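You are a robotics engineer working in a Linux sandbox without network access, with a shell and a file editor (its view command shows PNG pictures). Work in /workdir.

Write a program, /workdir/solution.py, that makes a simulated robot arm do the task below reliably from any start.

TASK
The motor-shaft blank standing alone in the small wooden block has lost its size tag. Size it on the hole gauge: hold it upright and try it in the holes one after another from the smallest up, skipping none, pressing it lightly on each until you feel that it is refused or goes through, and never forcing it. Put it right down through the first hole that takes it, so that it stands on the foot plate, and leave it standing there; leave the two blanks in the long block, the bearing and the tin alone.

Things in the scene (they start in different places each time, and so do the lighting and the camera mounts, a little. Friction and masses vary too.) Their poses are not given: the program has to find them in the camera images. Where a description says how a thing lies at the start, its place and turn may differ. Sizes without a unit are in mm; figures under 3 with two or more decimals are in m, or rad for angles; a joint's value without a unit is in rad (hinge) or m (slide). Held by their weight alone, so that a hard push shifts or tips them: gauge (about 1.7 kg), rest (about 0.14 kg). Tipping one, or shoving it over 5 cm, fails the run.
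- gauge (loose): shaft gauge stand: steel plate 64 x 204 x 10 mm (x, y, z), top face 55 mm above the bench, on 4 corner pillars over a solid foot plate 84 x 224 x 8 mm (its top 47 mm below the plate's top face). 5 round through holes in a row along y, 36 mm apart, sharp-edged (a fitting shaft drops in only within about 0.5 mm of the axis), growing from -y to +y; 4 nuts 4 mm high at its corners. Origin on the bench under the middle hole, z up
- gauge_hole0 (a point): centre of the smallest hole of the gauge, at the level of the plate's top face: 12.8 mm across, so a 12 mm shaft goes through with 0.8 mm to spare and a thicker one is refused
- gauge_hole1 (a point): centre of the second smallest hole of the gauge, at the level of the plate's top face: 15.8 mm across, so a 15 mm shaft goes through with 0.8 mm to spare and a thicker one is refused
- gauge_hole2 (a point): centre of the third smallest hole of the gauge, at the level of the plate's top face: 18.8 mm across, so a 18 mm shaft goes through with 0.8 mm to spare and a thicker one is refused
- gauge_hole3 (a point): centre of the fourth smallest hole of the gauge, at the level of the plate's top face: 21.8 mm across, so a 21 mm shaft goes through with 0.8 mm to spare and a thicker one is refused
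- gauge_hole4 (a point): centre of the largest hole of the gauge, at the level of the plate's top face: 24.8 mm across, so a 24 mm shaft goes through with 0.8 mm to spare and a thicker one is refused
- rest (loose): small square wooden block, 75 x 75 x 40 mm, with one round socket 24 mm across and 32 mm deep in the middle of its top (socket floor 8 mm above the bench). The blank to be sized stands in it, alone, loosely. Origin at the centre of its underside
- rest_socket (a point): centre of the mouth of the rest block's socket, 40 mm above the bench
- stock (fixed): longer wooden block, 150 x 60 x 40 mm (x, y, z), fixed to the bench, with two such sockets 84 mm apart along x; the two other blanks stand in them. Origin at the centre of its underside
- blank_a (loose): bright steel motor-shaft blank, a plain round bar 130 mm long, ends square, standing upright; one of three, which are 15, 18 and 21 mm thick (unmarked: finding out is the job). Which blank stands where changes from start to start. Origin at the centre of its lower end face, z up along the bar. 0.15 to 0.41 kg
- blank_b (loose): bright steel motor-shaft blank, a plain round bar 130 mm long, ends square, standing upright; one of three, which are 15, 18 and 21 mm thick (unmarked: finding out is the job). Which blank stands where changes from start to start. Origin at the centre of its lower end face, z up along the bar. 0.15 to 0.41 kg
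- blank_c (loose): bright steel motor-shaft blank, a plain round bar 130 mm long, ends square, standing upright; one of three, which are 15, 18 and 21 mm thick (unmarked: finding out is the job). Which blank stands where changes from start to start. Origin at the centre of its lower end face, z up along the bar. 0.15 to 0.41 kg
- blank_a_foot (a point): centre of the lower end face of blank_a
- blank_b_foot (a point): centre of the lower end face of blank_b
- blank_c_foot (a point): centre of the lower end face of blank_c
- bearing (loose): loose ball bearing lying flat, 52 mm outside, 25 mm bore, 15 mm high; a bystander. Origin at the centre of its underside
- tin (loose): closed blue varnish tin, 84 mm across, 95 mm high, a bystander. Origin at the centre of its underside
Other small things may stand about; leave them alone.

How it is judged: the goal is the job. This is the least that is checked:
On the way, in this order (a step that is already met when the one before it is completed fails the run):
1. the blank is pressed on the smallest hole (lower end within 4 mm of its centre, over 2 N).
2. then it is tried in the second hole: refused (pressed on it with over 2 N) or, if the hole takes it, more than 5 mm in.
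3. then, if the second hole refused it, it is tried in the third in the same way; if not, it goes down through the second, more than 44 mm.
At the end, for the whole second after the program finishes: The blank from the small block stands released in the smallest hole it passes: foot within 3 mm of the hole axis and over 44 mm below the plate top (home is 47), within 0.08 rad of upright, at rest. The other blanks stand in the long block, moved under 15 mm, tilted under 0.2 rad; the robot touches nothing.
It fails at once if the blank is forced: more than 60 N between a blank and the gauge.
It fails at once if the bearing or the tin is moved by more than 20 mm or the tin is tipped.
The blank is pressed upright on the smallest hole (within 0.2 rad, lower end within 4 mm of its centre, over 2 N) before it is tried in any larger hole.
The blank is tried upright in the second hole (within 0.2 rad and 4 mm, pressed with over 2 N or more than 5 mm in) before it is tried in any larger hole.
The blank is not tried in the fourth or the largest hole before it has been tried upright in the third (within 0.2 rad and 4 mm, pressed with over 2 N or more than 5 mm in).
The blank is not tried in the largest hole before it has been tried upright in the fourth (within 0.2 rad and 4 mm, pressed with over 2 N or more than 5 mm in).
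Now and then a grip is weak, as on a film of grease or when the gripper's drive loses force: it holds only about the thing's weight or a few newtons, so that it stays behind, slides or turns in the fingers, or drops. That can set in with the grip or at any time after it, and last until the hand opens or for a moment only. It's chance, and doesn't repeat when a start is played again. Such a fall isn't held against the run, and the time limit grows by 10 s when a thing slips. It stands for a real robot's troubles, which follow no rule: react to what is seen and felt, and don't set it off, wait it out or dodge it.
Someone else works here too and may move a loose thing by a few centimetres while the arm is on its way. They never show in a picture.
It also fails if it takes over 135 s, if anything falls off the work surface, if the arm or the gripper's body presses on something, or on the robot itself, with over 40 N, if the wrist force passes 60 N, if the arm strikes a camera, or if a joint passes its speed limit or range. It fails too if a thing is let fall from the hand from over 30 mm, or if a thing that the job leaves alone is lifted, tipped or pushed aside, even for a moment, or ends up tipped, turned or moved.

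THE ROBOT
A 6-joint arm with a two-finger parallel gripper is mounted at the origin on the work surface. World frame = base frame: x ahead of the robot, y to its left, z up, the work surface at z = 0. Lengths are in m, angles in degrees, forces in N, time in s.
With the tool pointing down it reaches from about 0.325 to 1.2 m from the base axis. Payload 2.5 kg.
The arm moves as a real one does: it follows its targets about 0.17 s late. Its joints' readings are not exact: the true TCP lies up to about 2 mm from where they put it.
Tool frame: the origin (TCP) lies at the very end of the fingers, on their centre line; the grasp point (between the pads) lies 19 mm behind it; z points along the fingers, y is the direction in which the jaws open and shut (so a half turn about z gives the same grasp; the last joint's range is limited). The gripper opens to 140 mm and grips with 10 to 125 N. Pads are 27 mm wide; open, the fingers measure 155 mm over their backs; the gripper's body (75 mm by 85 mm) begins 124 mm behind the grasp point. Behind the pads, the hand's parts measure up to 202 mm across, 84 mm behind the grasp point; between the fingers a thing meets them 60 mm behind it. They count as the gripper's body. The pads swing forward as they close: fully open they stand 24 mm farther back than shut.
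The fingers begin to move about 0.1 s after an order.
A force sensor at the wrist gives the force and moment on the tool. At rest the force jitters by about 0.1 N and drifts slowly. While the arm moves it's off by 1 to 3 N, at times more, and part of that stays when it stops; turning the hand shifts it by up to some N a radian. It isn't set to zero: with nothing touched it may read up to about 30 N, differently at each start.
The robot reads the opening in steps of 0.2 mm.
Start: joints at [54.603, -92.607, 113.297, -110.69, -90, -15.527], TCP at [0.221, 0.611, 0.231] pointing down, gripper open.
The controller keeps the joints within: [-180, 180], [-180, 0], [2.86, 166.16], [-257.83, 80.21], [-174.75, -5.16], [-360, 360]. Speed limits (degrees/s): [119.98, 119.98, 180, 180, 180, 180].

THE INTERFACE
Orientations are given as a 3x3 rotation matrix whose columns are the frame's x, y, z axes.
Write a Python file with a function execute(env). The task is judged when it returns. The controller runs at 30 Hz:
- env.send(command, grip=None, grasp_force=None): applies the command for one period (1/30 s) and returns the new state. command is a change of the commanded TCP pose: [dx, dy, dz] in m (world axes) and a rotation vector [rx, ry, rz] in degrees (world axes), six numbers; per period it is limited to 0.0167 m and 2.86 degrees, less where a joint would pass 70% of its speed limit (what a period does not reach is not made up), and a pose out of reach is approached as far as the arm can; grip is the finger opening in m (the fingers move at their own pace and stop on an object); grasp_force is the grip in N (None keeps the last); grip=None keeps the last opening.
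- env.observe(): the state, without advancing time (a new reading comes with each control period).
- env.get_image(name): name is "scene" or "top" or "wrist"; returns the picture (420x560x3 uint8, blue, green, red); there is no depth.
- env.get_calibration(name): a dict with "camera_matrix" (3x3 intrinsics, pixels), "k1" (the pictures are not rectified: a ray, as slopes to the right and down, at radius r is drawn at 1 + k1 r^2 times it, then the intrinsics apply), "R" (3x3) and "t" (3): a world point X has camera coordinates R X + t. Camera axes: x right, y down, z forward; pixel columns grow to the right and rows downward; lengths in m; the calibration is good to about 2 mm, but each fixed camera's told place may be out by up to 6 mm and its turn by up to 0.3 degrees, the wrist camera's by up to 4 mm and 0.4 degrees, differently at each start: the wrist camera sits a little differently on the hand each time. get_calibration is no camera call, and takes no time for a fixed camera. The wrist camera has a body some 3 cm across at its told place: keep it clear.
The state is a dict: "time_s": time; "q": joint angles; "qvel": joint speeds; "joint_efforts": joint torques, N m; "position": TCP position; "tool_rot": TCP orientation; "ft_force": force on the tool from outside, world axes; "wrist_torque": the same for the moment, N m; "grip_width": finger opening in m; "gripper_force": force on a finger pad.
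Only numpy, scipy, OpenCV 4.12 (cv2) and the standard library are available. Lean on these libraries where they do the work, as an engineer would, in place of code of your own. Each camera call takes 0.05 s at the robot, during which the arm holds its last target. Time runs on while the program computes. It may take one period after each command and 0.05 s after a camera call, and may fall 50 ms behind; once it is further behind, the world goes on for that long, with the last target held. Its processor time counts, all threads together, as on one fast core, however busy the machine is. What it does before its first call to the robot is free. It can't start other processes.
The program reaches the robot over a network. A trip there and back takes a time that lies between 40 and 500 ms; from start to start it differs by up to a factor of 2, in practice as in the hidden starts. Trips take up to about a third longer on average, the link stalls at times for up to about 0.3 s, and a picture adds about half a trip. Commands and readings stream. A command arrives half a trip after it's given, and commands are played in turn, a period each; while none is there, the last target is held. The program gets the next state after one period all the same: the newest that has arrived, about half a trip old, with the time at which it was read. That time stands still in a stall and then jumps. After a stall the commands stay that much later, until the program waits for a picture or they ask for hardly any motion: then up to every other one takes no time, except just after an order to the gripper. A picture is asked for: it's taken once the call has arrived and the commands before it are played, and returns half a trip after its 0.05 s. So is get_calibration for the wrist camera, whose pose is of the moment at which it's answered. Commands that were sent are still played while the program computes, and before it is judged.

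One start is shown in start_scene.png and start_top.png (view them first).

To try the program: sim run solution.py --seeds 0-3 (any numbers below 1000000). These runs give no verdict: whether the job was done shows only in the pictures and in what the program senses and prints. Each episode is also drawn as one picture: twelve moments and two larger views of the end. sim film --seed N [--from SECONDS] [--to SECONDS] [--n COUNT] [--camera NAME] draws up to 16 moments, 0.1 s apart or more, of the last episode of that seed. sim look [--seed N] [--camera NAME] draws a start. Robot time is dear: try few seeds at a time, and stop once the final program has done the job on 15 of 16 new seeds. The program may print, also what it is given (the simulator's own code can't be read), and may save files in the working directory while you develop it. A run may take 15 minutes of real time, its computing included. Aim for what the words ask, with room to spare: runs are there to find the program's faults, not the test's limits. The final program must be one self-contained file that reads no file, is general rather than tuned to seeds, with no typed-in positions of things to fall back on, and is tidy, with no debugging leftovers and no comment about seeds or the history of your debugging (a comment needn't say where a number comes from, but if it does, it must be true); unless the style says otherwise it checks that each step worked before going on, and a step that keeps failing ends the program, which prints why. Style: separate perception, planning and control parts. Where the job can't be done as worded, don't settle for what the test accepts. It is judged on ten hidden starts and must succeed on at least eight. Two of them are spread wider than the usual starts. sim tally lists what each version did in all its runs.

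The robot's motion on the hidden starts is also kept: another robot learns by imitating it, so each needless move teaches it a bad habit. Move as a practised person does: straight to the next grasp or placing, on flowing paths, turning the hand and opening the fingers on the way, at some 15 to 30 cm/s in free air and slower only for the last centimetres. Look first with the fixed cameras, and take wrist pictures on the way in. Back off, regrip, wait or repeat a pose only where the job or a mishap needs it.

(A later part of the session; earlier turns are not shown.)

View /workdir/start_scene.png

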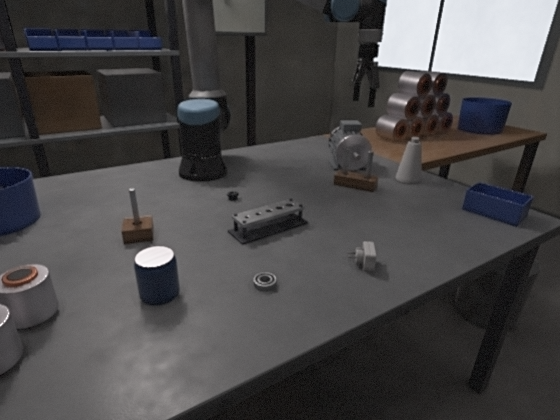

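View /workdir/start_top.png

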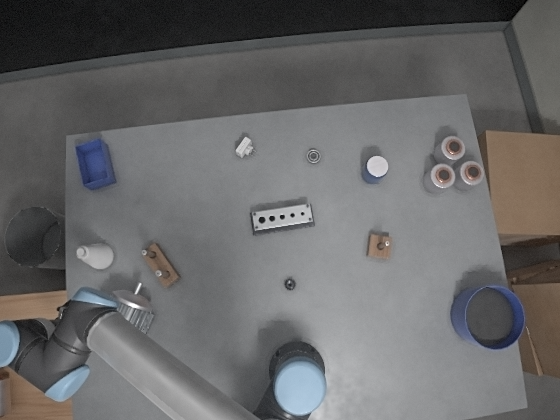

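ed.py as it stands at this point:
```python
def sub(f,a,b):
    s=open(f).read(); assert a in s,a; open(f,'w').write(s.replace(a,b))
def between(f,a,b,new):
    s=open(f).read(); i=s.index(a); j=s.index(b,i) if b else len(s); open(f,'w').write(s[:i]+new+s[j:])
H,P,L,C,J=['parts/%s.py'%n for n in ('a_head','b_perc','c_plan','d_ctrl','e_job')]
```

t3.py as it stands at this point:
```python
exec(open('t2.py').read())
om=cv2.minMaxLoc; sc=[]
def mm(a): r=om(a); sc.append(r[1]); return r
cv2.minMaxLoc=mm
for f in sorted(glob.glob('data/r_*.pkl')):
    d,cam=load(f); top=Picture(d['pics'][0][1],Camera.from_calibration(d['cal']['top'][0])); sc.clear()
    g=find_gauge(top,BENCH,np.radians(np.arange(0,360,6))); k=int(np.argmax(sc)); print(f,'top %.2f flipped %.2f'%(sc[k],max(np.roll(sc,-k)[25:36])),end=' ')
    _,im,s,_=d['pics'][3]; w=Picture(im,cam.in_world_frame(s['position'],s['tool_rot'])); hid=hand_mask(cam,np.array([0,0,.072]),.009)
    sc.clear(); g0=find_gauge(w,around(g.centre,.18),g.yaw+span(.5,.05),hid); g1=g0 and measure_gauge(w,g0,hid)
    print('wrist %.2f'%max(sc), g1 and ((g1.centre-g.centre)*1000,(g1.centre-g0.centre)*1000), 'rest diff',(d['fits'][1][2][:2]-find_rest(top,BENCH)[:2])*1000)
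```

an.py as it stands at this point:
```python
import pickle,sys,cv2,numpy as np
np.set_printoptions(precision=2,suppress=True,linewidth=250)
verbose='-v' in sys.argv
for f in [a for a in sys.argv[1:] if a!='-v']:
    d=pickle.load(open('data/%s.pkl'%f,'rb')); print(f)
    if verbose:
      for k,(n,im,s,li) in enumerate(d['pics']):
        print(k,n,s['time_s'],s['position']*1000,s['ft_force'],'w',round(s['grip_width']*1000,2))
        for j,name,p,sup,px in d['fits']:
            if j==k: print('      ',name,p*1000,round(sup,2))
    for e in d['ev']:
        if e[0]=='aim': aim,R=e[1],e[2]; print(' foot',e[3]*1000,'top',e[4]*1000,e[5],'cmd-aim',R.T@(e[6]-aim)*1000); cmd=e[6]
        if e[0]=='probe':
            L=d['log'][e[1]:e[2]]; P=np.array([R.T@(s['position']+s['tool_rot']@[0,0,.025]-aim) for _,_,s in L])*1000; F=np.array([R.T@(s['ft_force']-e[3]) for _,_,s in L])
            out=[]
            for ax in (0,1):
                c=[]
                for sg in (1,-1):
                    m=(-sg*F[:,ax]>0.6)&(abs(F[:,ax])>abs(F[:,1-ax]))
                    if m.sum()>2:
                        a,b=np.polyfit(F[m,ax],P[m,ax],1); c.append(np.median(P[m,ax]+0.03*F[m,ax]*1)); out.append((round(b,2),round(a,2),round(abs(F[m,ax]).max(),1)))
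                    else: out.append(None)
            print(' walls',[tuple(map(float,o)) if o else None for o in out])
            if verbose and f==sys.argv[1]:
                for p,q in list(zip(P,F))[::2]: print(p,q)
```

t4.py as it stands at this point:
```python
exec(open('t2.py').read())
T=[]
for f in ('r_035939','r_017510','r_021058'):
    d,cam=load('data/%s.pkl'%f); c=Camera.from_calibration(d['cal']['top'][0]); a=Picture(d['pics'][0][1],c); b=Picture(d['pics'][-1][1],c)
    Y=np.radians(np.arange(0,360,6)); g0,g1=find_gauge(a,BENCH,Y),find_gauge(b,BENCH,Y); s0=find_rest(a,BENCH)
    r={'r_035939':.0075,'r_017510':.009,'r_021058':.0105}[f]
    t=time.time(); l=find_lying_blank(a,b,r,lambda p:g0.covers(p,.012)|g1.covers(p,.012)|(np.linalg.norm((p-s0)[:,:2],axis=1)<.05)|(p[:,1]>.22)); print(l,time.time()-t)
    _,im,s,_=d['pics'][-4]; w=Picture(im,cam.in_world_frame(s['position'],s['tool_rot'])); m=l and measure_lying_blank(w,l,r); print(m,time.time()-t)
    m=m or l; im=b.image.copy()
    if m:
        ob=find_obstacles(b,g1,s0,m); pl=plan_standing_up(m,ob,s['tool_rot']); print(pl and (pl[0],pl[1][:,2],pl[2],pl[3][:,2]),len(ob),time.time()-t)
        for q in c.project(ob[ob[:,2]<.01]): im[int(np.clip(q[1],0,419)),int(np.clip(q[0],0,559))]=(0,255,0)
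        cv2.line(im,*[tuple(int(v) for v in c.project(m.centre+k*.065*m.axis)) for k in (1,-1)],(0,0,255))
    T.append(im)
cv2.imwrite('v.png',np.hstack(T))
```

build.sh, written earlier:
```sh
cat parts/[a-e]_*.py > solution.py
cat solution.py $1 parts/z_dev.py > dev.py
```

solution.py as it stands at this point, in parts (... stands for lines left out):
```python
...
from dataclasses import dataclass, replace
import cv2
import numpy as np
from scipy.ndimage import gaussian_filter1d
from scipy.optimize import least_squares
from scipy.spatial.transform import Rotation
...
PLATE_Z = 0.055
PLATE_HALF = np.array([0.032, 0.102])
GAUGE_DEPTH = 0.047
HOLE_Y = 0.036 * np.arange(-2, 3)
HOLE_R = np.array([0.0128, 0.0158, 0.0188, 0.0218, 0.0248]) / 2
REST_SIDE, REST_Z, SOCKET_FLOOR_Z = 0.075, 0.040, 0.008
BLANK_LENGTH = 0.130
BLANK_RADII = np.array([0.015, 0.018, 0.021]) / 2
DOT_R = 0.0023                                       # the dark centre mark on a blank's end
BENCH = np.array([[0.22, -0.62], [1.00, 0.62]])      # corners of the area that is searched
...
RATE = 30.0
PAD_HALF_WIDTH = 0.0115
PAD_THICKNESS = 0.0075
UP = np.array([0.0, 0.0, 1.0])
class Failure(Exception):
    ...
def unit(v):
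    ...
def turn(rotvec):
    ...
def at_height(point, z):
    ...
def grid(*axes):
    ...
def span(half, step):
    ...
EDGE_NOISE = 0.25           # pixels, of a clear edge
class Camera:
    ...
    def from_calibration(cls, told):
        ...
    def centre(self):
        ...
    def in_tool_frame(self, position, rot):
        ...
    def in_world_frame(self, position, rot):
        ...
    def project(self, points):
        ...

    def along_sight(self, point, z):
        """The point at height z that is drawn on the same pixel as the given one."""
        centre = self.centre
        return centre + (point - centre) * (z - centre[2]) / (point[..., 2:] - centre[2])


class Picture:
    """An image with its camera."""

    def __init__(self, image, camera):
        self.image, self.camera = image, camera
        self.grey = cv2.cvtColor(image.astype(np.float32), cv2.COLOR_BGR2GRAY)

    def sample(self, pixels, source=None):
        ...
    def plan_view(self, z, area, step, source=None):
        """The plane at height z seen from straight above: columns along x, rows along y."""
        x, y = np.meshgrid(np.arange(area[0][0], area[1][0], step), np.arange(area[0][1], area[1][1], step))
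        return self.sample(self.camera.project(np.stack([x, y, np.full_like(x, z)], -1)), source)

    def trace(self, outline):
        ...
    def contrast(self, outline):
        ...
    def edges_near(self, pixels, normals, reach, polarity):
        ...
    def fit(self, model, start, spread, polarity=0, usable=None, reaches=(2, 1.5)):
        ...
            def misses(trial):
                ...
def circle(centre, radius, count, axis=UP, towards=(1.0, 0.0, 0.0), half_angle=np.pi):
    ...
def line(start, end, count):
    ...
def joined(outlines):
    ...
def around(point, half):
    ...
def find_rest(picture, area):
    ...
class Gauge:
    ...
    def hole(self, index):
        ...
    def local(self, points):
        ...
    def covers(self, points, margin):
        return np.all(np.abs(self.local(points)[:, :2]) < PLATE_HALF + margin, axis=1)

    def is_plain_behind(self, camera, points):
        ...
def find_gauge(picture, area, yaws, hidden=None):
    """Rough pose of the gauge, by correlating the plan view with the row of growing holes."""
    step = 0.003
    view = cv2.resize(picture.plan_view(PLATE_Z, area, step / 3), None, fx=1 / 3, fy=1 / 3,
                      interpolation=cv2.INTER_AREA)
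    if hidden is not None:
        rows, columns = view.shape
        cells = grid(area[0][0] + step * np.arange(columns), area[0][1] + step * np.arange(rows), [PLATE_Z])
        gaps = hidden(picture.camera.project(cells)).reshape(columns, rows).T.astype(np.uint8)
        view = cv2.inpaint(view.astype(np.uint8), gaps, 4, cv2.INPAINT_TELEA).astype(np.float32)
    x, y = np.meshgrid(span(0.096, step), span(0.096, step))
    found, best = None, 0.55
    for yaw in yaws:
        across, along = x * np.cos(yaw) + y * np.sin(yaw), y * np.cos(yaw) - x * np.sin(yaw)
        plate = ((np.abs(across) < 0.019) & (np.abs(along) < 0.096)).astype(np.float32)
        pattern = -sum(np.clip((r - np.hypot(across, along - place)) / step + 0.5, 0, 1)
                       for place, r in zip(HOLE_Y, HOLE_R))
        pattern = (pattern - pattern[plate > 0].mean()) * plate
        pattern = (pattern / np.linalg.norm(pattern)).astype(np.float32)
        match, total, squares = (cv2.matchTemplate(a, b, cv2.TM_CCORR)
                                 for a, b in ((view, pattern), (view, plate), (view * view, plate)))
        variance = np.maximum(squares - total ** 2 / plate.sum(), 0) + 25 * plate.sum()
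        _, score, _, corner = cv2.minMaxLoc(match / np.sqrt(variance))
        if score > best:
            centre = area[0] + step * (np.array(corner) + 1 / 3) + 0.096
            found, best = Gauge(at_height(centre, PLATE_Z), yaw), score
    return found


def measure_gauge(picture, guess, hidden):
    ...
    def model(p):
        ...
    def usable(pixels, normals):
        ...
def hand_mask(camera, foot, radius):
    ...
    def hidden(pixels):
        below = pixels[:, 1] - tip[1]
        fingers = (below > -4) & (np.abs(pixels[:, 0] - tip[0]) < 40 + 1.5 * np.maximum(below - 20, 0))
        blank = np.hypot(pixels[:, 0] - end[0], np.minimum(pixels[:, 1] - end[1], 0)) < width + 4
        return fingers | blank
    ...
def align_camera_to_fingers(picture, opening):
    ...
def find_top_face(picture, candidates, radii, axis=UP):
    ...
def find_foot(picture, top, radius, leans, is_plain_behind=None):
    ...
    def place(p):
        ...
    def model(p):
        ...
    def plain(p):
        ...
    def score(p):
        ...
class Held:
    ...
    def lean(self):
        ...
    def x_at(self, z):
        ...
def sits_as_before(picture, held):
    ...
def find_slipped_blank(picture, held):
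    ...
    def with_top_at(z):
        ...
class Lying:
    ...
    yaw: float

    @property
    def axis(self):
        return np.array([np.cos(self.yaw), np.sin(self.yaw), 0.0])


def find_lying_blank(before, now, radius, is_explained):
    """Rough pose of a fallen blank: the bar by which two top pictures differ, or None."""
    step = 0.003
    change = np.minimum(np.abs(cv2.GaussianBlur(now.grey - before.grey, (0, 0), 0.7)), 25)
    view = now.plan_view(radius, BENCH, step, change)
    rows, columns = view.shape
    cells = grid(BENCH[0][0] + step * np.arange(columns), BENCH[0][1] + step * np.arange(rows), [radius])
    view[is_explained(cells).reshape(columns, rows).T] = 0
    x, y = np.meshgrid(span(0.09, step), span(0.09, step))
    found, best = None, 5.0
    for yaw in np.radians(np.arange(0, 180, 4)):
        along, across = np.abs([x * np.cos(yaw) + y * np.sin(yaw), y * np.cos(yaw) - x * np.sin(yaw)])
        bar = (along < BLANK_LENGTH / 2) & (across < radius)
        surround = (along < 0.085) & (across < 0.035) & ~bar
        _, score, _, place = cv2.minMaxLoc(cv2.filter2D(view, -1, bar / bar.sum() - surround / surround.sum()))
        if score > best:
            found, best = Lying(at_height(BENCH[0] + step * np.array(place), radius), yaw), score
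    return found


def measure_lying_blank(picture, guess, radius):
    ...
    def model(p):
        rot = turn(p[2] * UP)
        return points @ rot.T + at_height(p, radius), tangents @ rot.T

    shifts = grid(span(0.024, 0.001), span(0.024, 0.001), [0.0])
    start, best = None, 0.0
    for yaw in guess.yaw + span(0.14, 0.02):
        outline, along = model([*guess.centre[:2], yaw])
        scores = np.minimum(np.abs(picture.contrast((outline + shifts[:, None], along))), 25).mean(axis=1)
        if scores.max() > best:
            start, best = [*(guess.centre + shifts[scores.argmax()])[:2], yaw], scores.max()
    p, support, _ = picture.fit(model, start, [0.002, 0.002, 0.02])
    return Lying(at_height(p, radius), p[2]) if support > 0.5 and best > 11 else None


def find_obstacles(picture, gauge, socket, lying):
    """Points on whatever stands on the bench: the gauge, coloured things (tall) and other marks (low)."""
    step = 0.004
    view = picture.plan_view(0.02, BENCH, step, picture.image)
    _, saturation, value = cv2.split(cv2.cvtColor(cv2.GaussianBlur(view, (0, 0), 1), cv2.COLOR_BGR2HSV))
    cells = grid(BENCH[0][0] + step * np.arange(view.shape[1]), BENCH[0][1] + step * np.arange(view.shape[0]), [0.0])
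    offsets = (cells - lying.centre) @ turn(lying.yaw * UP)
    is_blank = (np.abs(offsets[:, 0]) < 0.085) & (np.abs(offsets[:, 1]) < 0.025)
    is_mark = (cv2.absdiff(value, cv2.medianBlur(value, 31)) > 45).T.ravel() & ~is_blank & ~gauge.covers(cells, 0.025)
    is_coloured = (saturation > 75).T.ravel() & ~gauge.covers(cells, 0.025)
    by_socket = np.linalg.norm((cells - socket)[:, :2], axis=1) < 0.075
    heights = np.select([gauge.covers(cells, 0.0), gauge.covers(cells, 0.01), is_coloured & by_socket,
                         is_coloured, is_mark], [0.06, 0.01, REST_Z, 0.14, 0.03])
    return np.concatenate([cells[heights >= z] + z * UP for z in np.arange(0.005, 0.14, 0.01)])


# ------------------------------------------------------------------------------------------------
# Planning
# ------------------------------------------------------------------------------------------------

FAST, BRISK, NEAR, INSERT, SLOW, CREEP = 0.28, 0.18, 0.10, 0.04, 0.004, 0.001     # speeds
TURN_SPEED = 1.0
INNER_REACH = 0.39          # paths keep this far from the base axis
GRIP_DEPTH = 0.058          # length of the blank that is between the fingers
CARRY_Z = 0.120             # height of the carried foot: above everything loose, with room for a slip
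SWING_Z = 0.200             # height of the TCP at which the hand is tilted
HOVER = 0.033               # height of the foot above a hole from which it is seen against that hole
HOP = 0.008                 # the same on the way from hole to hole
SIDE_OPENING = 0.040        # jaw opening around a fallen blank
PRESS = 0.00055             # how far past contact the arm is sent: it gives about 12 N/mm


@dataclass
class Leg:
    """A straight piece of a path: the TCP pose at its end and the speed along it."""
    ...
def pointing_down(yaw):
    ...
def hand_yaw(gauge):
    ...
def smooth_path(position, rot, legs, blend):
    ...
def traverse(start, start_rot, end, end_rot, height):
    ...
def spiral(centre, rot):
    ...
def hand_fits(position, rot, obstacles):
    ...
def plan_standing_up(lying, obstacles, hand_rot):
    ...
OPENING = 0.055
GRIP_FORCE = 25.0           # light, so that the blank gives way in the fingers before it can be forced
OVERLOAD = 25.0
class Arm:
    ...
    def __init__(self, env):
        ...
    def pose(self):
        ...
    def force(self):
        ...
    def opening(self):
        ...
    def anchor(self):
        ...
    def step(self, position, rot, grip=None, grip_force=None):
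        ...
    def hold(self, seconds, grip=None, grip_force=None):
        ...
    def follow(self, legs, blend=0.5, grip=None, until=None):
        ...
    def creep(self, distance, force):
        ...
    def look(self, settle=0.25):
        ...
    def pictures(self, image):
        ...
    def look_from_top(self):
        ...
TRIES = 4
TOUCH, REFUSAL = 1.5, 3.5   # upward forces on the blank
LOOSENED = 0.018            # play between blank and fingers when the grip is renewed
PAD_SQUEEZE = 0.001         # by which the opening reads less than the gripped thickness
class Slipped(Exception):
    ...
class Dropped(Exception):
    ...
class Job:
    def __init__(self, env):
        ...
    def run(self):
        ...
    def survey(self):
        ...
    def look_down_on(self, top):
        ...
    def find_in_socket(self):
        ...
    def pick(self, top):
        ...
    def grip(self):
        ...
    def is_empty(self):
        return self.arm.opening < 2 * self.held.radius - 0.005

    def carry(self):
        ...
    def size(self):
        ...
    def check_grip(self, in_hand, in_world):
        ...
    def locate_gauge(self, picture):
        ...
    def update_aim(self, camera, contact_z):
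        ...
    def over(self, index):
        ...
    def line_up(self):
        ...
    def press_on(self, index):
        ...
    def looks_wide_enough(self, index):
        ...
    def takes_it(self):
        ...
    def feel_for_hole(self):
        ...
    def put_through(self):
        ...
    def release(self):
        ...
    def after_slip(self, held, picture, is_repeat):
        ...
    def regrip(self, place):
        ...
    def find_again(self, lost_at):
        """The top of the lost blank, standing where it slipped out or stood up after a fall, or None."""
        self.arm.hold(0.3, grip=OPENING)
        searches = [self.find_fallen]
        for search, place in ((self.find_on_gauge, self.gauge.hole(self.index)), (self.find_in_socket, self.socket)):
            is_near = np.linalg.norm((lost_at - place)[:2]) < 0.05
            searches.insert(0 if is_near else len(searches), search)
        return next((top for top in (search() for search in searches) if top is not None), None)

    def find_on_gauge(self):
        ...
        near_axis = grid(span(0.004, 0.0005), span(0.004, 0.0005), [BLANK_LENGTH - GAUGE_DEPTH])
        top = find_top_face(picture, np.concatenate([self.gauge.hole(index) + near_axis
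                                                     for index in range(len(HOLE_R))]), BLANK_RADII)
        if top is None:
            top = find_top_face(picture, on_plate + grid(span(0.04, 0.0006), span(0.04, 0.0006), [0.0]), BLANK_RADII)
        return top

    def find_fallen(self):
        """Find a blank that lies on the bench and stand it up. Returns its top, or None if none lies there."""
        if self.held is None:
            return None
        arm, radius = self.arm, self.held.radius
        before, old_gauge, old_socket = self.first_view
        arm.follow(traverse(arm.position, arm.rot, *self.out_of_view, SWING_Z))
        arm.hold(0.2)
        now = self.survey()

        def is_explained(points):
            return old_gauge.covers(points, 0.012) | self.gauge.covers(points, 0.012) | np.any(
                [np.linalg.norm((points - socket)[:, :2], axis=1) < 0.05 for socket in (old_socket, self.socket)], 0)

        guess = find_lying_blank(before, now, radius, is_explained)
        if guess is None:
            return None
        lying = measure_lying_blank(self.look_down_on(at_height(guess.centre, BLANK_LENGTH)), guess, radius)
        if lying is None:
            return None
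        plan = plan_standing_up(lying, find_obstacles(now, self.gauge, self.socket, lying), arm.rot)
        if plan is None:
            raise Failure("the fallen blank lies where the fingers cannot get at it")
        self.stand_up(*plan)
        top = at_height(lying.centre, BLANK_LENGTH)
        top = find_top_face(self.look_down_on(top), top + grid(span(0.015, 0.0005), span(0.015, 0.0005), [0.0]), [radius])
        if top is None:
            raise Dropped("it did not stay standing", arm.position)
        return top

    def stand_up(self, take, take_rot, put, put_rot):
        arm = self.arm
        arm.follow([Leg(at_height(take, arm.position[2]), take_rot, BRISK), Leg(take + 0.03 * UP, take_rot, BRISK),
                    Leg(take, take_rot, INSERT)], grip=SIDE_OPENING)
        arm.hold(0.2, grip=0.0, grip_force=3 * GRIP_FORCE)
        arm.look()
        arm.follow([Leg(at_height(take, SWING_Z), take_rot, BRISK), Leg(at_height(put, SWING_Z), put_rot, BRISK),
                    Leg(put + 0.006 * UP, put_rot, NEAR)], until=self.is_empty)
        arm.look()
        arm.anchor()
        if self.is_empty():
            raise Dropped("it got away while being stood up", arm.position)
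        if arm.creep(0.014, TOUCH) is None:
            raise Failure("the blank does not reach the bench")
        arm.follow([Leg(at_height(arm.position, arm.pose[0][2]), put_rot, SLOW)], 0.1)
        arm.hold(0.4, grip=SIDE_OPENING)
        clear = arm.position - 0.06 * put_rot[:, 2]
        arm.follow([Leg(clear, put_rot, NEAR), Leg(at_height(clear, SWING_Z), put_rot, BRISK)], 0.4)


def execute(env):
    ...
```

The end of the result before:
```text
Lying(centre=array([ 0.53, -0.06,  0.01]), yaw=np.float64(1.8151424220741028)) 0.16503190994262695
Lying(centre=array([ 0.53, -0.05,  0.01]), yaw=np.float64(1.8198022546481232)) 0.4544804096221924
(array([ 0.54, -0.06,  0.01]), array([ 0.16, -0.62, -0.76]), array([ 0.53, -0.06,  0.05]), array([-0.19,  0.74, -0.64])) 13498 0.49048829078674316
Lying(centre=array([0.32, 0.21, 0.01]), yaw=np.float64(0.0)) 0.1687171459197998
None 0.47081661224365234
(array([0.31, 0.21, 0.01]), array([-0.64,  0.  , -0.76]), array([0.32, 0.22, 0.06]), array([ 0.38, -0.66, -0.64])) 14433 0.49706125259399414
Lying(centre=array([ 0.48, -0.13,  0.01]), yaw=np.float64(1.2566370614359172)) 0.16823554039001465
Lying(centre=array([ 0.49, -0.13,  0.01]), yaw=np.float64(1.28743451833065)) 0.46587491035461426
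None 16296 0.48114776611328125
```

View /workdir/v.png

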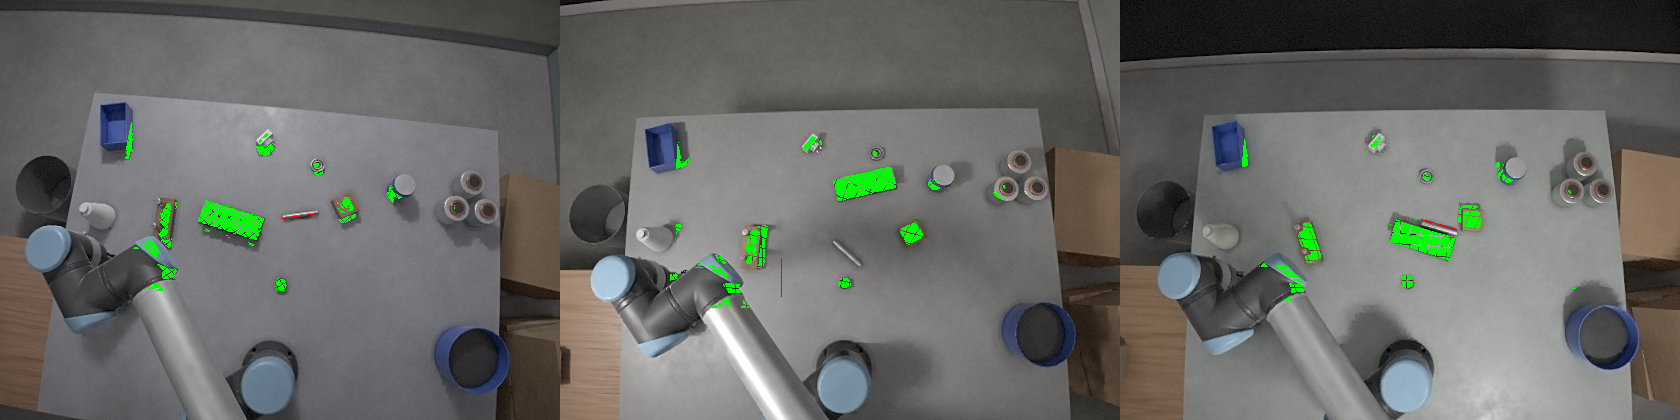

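```bash
cd /workdir; python3 - <<'E'
from ed import *
between(P,'def find_obstacles',None,'''def find_obstacles(picture, gauge, socket, lying):
    """Points in whatever stands on the bench: the gauge, coloured things (tall) and other marks (low)."""
    step = 0.004
    view = picture.plan_view(0.02, BENCH, step, picture.image)
    _, saturation, value = cv2.split(cv2.cvtColor(cv2.GaussianBlur(view, (0, 0), 1), cv2.COLOR_BGR2HSV))
    cells = plan_cells(BENCH, step, 0.0)
    offsets = np.abs((cells - lying.centre) @ turn(lying.yaw * UP))
    unknown = ((offsets[..., 0] > 0.085) | (offsets[..., 1] > 0.025)) & ~gauge.covers(cells, 0.025)
    is_mark, is_coloured = (cv2.dilate((test & unknown).astype(np.uint8), np.ones((5, 5))) > 0 for test in
                            (cv2.absdiff(value, cv2.medianBlur(value, 31)) > 45, saturation > 60))
    by_socket = np.linalg.norm((cells - socket)[..., :2], axis=-1) < 0.08
    heights = np.select([gauge.covers(cells, 0.0), gauge.covers(cells, 0.01), is_coloured & by_socket,
                         is_coloured, is_mark], [0.06, 0.01, REST_Z, 0.14, 0.03])
    return np.concatenate([cells[heights >= z] + z * UP for z in np.arange(0.005, 0.14, 0.01)])


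''')
sub(P,'class Picture:','''def plan_cells(area, step, z):
    """The points of a horizontal plane, laid out as an image: columns along x, rows along y."""
    x, y = np.meshgrid(np.arange(area[0][0], area[1][0], step), np.arange(area[0][1], area[1][1], step))
    return np.stack([x, y, np.full_like(x, z)], -1)


class Picture:''')
between(P,'        """The plane at height z seen','    def trace','''        """The plane at height z as if seen from straight above."""
        return self.sample(self.camera.project(plan_cells(area, step, z)), source)

''')
sub(P,'self.local(points)[:, :2]) < PLATE_HALF + margin, axis=1)','self.local(points)[..., :2]) < PLATE_HALF + margin, axis=-1)')
between(P,'    view = cv2.resize(picture.plan_view(PLATE_Z','    x, y = np.meshgrid(span(0.096','''    view = cv2.blur(picture.plan_view(PLATE_Z, area, step / 3), (3, 3))[::3, ::3]
    if hidden is not None:
        gaps = hidden(picture.camera.project(plan_cells(area, step / 3, PLATE_Z)[::3, ::3]))
        view = cv2.inpaint(view.astype(np.uint8), gaps.astype(np.uint8), 4, cv2.INPAINT_TELEA).astype(np.float32)
''')
sub(P,'step * (np.array(corner) + 1 / 3)','step * np.array(corner)')
between(P,'        below = pixels[:, 1]','        return fingers','''        u, v = pixels[..., 0], pixels[..., 1]
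        fingers = (v > tip[1] - 4) & (np.abs(u - tip[0]) < 40 + 1.5 * np.maximum(v - tip[1] - 20, 0))
        blank = np.hypot(u - end[0], np.minimum(v - end[1], 0)) < width + 4
''')
between(P,'    rows, columns = view.shape\n    cells = grid(BENCH','    x, y = np.meshgrid(span(0.09,','''    view[is_explained(plan_cells(BENCH, step, radius))] = 0
''')
sub(J,'''            return old_gauge.covers(points, 0.012) | self.gauge.covers(points, 0.012) | np.any(
                [np.linalg.norm((points - socket)[:, :2], axis=1) < 0.05 for socket in (old_socket, self.socket)], 0)
''','''            return np.any([gauge.covers(points, 0.012) | (np.linalg.norm((points - socket)[..., :2], axis=-1) < 0.05)
                           for gauge, socket in ((old_gauge, old_socket), (self.gauge, self.socket))], axis=0)
''')
sub(P,"found, best = None, 0.55","found, best = None, 0.45")
E
cat > parts/y_fault.py <<'E'

_l=open('/workdir/faults.txt').read().split('\n'); open('/workdir/faults.txt','w').write('\n'.join(_l[1:]))
_when,_gap,_dur=_l[0].split(); _gap=float(_gap)/1000; _dur=int(_dur)
_st=Arm.step; _F=dict(stage=0,n=0); _ji=Job.__init__
def _init(self,env): _ji(self,env); _F['job']=self; print('FAULT',_l[0])
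Job.__init__=_init
def _step(self,position,rot,grip=None,grip_force=None):
    j=_F['job']
    if _F['stage']==0 and j.held is not None:
        _F.setdefault('p0',position.copy()); d=position-_F['p0']
        if {'lift':d[2]>0,'carry':np.linalg.norm(d[:2])>.06,'arrive':np.linalg.norm(d[:2])>.06 and np.linalg.norm((position-j.gauge.hole(0))[:2])<.003,
            'hop':j.index==1 and j.aim is not None and position[2]>j.aim[2]+.004,'insert':j.aim is not None and position[2]<j.aim[2]-.008}[_when]:
            _F['stage']=1; grip=2*j.held.radius+_gap; print('fault at',self.state['time_s'])
    elif _F['stage']==1:
        _F['n']+=1
        if grip is not None: _F['stage']=2
        elif _F['n']==_dur: grip=0.0; _F['stage']=2
    _st(self,position,rot,grip,grip_force)
Arm.step=_step
E
printf 'carry 0.5 12\ncarry 0.5 12\n' > faults.txt; sh build.sh parts/y_fault.py; python3 t3.py | cut -c1-60;  sim run dev.py --seeds 7,9 | tee out.txt
```

```text
data/r_006915.pkl top 0.80 flipped 0.70 wrist 0.65 (array([ 
data/r_008507.pkl top 0.85 flipped 0.72 wrist 0.85 (array([-
data/r_011778.pkl top 0.88 flipped 0.72 wrist 0.72 (array([ 
data/r_014421.pkl top 0.91 flipped 0.71 wrist 0.85 (array([1
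data/r_017510.pkl top 0.92 flipped 0.70 wrist 0.89 (array([ 
data/r_020478.pkl top 0.85 flipped 0.69 wrist 0.83 (array([-
data/r_021058.pkl top 0.91 flipped 0.67 wrist 0.88 (array([ 
data/r_025128.pkl top 0.93 flipped 0.66 wrist 0.95 (array([ 
data/r_030217.pkl top 0.92 flipped 0.69 wrist 0.80 (array([ 
data/r_035939.pkl top 0.95 flipped 0.70 wrist 0.94 (array([0
seed 7: ran (58.37 s, 3.51 s of it while the program computed)
  peaks (forces smoothed over 0.04 s; joint_speed as a share of its limit): {'wrist_N': 6.72, 'joint_speed': 0.37}
  printed:
    FAULT carry 0.5 12
    fault at 9.2833
    Lost the blank: it slid out of the fingers.
    Lost the blank: it got away while being stood up.
    Lost the blank: it got away while being stood up.
    Lost the blank: it got away while being stood up.
    Stopped: the blank keeps getting away.
    r_035939
seed 9: stopped at 48.12 s: the force at the wrist passed 60 N (48.12 s, 2.95 s of it while the program computed)
  peaks (forces smoothed over 0.04 s; joint_speed as a share of its limit): {'wrist_N': 64.3, 'joint_speed': 0.56}
  printed:
    FAULT carry 0.5 12
    fault at 8.9667
    Lost the blank: it slid out of the fingers.
    Lost the blank: it got away while being stood up.
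    Lost the blank: it got away while being stood up.
    r_017510
seed 7 drawn, picture: /workdir/pics/film_17_7.png
seed 9 drawn, picture: /workdir/pics/film_17_9.png
2 run
```

```bash
cd /workdir; python3 an.py -v r_035939 r_017510 | cut -c1-150; python3 -c "
import pickle,cv2,numpy as np
T=[]
for f in ('r_035939','r_017510'):
    d=pickle.load(open('data/%s.pkl'%f,'rb')); r=[]
    for k in (4,5,6):
        v=d['pics'][k][1].copy()
        for j,n,p,s,px in d['fits']:
            if j==k:
                for q in px[::2]: v[int(round(q[1])),int(round(q[0]))]=(0,0,255)
        r.append(v)
    T.append(np.hstack(r))
cv2.imwrite('v.png',np.vstack(T))"
```

View /workdir/v.png

```text
r_035939
0 top 0.8667 [220.97 611.33 231.23] [ 2.04 -7.1   0.79] w 139.92
1 wrist 5.9833 [ 570.22 -208.57  183.04] [ 1.81 -8.06  0.88] w 54.96
       align_camera_to_fingers [ 0.11 -0.91  0.    0.06  0.08] 0.92
       find_top_face [ 584.58 -212.66    2.34    0.08    0.08] 1.0
2 wrist 8.1917 [ 584.78 -212.85   80.19] [ 1.14 -7.38  4.75] w 14.2
       find_top_face [-0.49 -0.1   2.53  0.07  0.07] 0.92
3 top 14.4417 [221.05 611.13 231.17] [ 2.06 -7.24  0.69] w 54.96
4 wrist 19.1333 [517.21 -68.49 175.05] [ 2.17 -8.16  0.59] w 54.96
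       measure_lying_blank [ 533.68  -68.56 1851.22    0.09    0.17] 0.6
5 wrist 23.9167 [536.83 -78.4   12.04] [-0.43 -7.07  7.38] w 7.79
6 wrist 24.725 [536.84 -78.41  12.06] [-0.04 -7.37  6.66] w 7.79
7 top 30.3583 [220.68 611.39 230.77] [ 2.03 -7.2   0.77] w 54.96
8 wrist 35.1417 [510.93 -68.3  174.62] [ 1.97 -8.1   0.75] w 54.96
       measure_lying_blank [ 528.23  -71.4  1845.98    0.1     0.24] 0.62
9 wrist 39.9083 [531.28 -81.22  12.06] [-0.47 -7.04  7.53] w 7.79
10 wrist 40.8167 [531.23 -81.21  12.03] [ 0.17 -7.32  6.94] w 7.79
11 top 46.4833 [220.75 611.27 230.8 ] [ 2.07 -7.19  0.71] w 54.96
12 wrist 51.175 [504.97 -68.29 174.73] [ 1.92 -8.2   0.88] w 54.96
       measure_lying_blank [ 521.91  -72.16 1838.19    0.09    0.18] 0.62
13 wrist 55.975 [524.88 -82.01  12.01] [-0.23 -6.93  7.55] w 7.79
14 wrist 56.8667 [524.9  -82.02  12.04] [-0.01 -7.16  6.92] w 7.79
r_017510
0 top 0.8333 [220.96 611.3  231.18] [-3.99 -2.67 -5.64] w 139.92
1 wrist 5.8667 [ 452.12 -253.67  183.1 ] [-4.47 -3.26 -5.78] w 54.96
       align_camera_to_fingers [1.27 1.73 0.   0.07 0.07] 1.0
       find_top_face [ 458.66 -259.14    2.43    0.11    0.1 ] 1.0
2 wrist 7.9333 [ 458.82 -259.38   80.14] [-5.21 -2.39 -1.68] w 17.18
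       find_top_face [-1.24 -0.11  2.53  0.08  0.07] 0.96
3 top 15.025 [221.04 611.05 231.08] [-3.83 -2.66 -5.77] w 54.96
4 wrist 19.5583 [475.21 -73.42 175.17] [-4.69 -3.51 -5.74] w 54.96
       measure_lying_blank [494.22 -90.52 638.71   0.17   0.14] 0.51
5 wrist 23.8333 [502.6  -84.92  11.74] [-6.02 -2.33  2.36] w 11.91
6 wrist 24.6833 [502.61 -84.93  11.78] [-5.06 -2.47  0.93] w 11.91
7 top 30.1167 [220.78 611.24 230.86] [-3.91 -2.8  -5.85] w 54.96
8 wrist 34.7333 [486.92 -82.18 174.87] [-4.38 -3.33 -5.69] w 54.96
       measure_lying_blank [ 501.49 -100.9   638.97    0.17    0.14] 0.62
9 wrist 39.025 [509.86 -95.23  11.82] [-6.04 -2.52  2.17] w 11.91
10 wrist 39.8083 [509.86 -95.23  11.85] [-5.27 -2.62  0.72] w 11.91
11 top 45.375 [220.68 611.38 230.87] [-3.98 -2.86 -5.7 ] w 54.96
```

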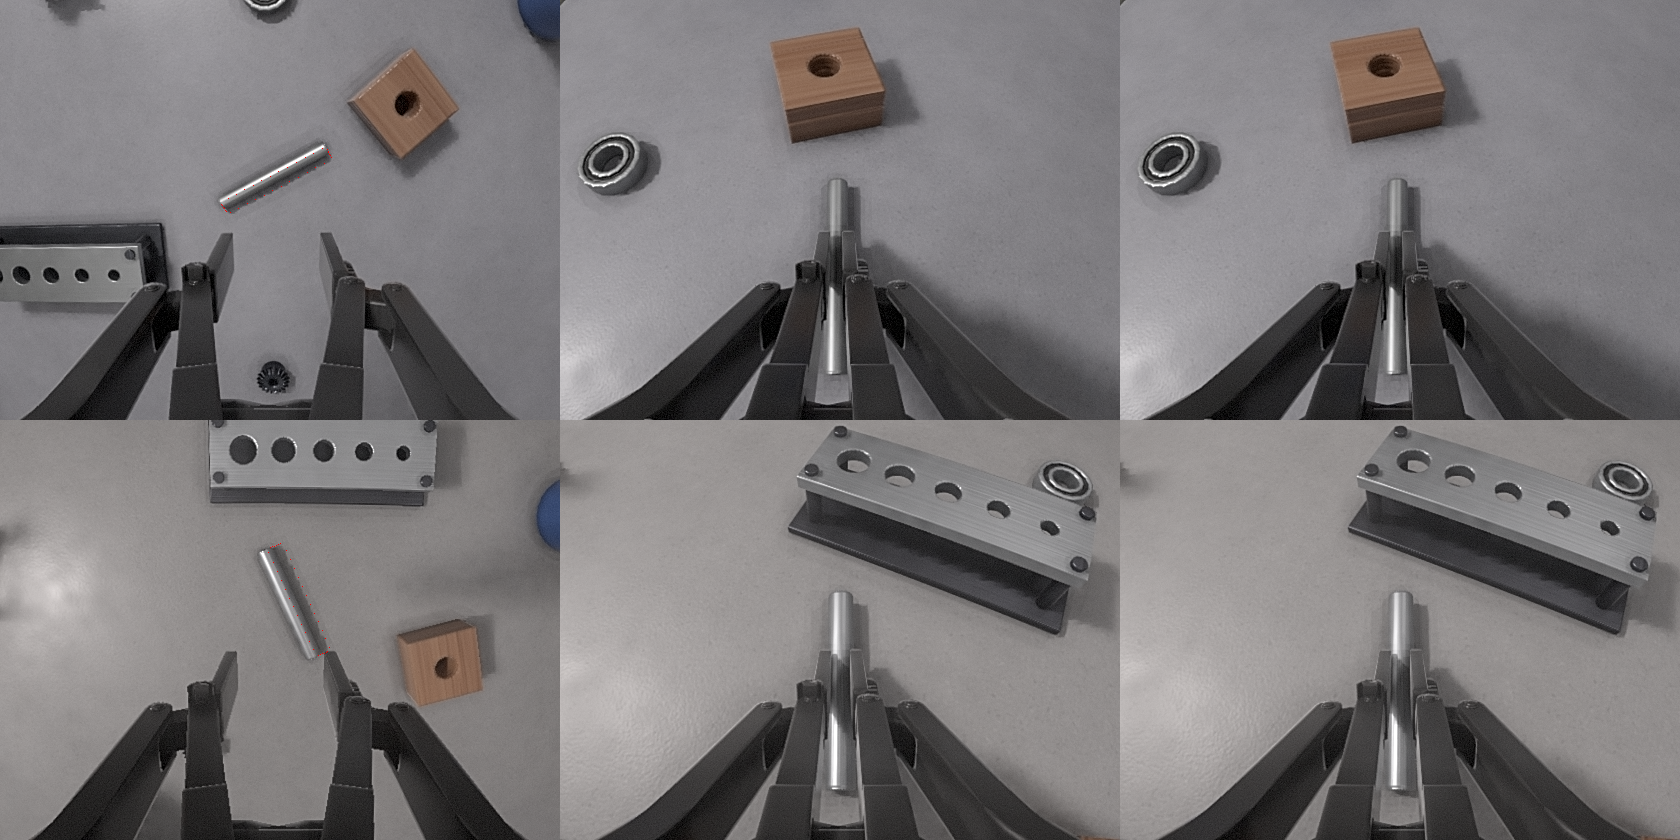

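```bash
cd /workdir; python3 -c "
import pickle,numpy as np
np.set_printoptions(precision=2,suppress=True,linewidth=200)
d=pickle.load(open('data/r_017510.pkl','rb'))
for c,g,s in d['log'][-50::3]: print(round(s['time_s'],2),c[:3]*1000,s['position']*1000,s['ft_force'],s['q'])
"; sim film --seed 9 --from 39.5 --to 48.1 --n 12
```

```text
46.27 [ 0.61 -0.05  0.  ] [220.69 611.44 230.89] [-3.9  -2.89 -5.65] [  54.62  -92.58  113.29 -110.68  -89.98  -15.49]
46.39 [ 0.76 -0.06  0.  ] [220.68 611.46 230.9 ] [-3.95 -2.87 -5.76] [  54.62  -92.58  113.29 -110.68  -89.98  -15.49]
46.49 [ 0.78 -0.06  0.  ] [220.75 611.45 230.91] [-4.12 -2.7  -5.53] [  54.61  -92.57  113.29 -110.68  -89.98  -15.36]
46.59 [ 0.78 -0.06  0.  ] [221.07 611.43 230.9 ] [-3.96 -2.64 -5.56] [  54.59  -92.57  113.28 -110.68  -89.98  -14.61]
46.67 [ 0.78 -0.06  0.  ] [221.51 611.39 230.9 ] [-4.68 -2.93 -5.98] [  54.55  -92.55  113.27 -110.68  -89.98  -13.46]
46.73 [ 0.78 -0.06  0.  ] [222.12 611.35 230.88] [-4.23 -2.32 -5.51] [  54.5   -92.54  113.26 -110.69  -89.98  -12.02]
46.83 [ 0.78 -0.06  0.  ] [223.68 611.23 230.88] [-4.   -2.53 -6.12] [  54.38  -92.5   113.22 -110.69  -89.98   -8.25]
46.96 [ 0.78 -0.06 -0.01] [226.28 611.03 230.87] [-3.77 -2.32 -5.73] [  54.17  -92.43  113.16 -110.7   -89.97   -2.09]
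47.08 [ 0.93 -0.07 -0.54] [229.15 610.8  230.9 ] [-3.86 -3.09 -5.77] [  53.95  -92.36  113.09 -110.7   -89.97    4.64]
47.18 [ 1.37 -0.11 -2.13] [231.42 610.61 230.87] [-3.6  -3.36 -5.91] [  53.77  -92.29  113.03 -110.71  -89.97   10.15]
47.29 [ 1.93 -0.15 -4.11] [233.96 610.42 230.9 ] [-4.66 -3.63 -4.99] [  53.57  -92.23  112.96 -110.72  -89.97   16.14]
47.39 [ 2.18 -0.17 -5.09] [236.3  610.21 230.88] [-4.98 -3.26 -6.1 ] [  53.39  -92.16  112.91 -110.73  -89.96   21.69]
47.49 [ 1.74 -0.14 -4.13] [238.67 610.05 230.82] [-3.38 -3.74 -5.25] [  53.21  -92.1   112.85 -110.75  -89.96   27.2 ]
47.6 [ 0.91 -0.07 -2.15] [241.6  609.87 229.57] [-4.41 -3.24 -4.96] [  52.99  -91.97  112.87 -110.9   -89.96   32.71]
47.69 [ 0.23 -0.02 -0.55] [244.94 609.73 225.65] [-5.27 -2.65 -4.55] [  52.74  -91.73  113.06 -111.36  -89.96   36.29]
47.79 [ 0.01 -0.   -0.02] [249.84 609.43 216.72] [-4.36 -3.03 -5.44] [  52.37  -91.24  113.56 -112.35  -89.96   38.54]
47.9 [0. 0. 0.] [256.09 608.9  202.89] [-4.63 -3.08 -5.73] [  51.89  -90.49  114.33 -113.85  -89.96   39.32]
picture: /workdir/pics/part_0_9.png
```

```bash
cd /workdir; python3 - <<'E'
from ed import *
sub(J,'return self.arm.opening < 2 * self.held.radius - 0.005','return self.arm.opening < 0.005')
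sub(J,'grip_force=3 * GRIP_FORCE','grip_force=1.6 * GRIP_FORCE')
sub(L,'SIDE_OPENING = 0.040','SIDE_OPENING = 0.046')
sub(J,'searches = [self.find_fallen]','searches = [lambda: self.find_fallen(lost_at)]')
sub(J,'def find_fallen(self):','def find_fallen(self, lost_at):')
between(J,'        def is_explained','        guess = find_lying','''        def is_ruled_out(points):
            def distance(place):
                return np.linalg.norm((points - place)[..., :2], axis=-1)
            return ((distance(lost_at) > 0.35) | (distance(self.out_of_view[0]) < 0.25)
                    | (distance(old_socket) < 0.05) | (distance(self.socket) < 0.05)
                    | old_gauge.covers(points, 0.012) | self.gauge.covers(points, 0.012))

''')
sub(J,'radius, is_explained)','radius, is_ruled_out)')
s=open(P).read().replace('is_explained','is_ruled_out');open(P,'w').write(s)
sub(J,'self.look_down_on(at_height(guess.centre, BLANK_LENGTH))','self.look_down_on(at_height(guess.centre, PLATE_Z + BLANK_LENGTH))')
sub(P,'''        scores = np.minimum(np.abs(picture.contrast((outline + shifts[:, None], along))), 25).mean(axis=1)
''','''        contrast = picture.contrast((outline + shifts[:, None], along))
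        sides = np.stack([np.abs(side.mean(axis=1)) for side in np.split(contrast, [24, 36, 60], axis=1)])
        scores = np.sqrt(np.minimum(sides, 25)).mean(axis=0) ** 2
''')
sub(P,'best > 11','best > 6')
E
sh build.sh parts/y_fault.py
cat > t4.py <<'E'
exec(open('t2.py').read())
T=[]
for f,r in (('r_035939',.0075),('r_017510',.009)):
    d,cam=load('data/%s.pkl'%f); row=[]
    for j,n,p,su,px in d['fits']:
      if n=='measure_lying_blank':
        _,im,s,_=d['pics'][j]; w=Picture(im,cam.in_world_frame(s['position'],s['tool_rot'])); m=measure_lying_blank(w,Lying(at_height(p,r),p[2]+.03),r); print(m)
        if m is None: m=Lying(at_height(p,r),p[2])
        c=w.camera.project(m.centre).astype(int)-70; v=cv2.resize(im[c[1]:c[1]+140,c[0]:c[0]+140],None,fx=4,fy=4,interpolation=cv2.INTER_CUBIC)
        for a in np.linspace(-.065,.065,12):
            for b in (-r,r): cv2.circle(v,tuple(int(x) for x in (w.camera.project(m.centre+a*m.axis+b*np.cross(UP,m.axis))-c+.5)*4),1,(0,0,255),-1)
        row.append(v)
    T.append(np.hstack(row[:2]))
cv2.imwrite('v.png',np.vstack(T))
E
python3 t4.py
```

View /workdir/v.png

```text
None
Lying(centre=array([ 0.53, -0.07,  0.01]), yaw=np.float64(1.8538342830197827))
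Lying(centre=array([ 0.52, -0.07,  0.01]), yaw=np.float64(1.837599595030716))
Lying(centre=array([ 0.48, -0.08,  0.01]), yaw=np.float64(0.6383739508359811))
Lying(centre=array([ 0.5 , -0.1 ,  0.01]), yaw=np.float64(0.6418271216644352))
```

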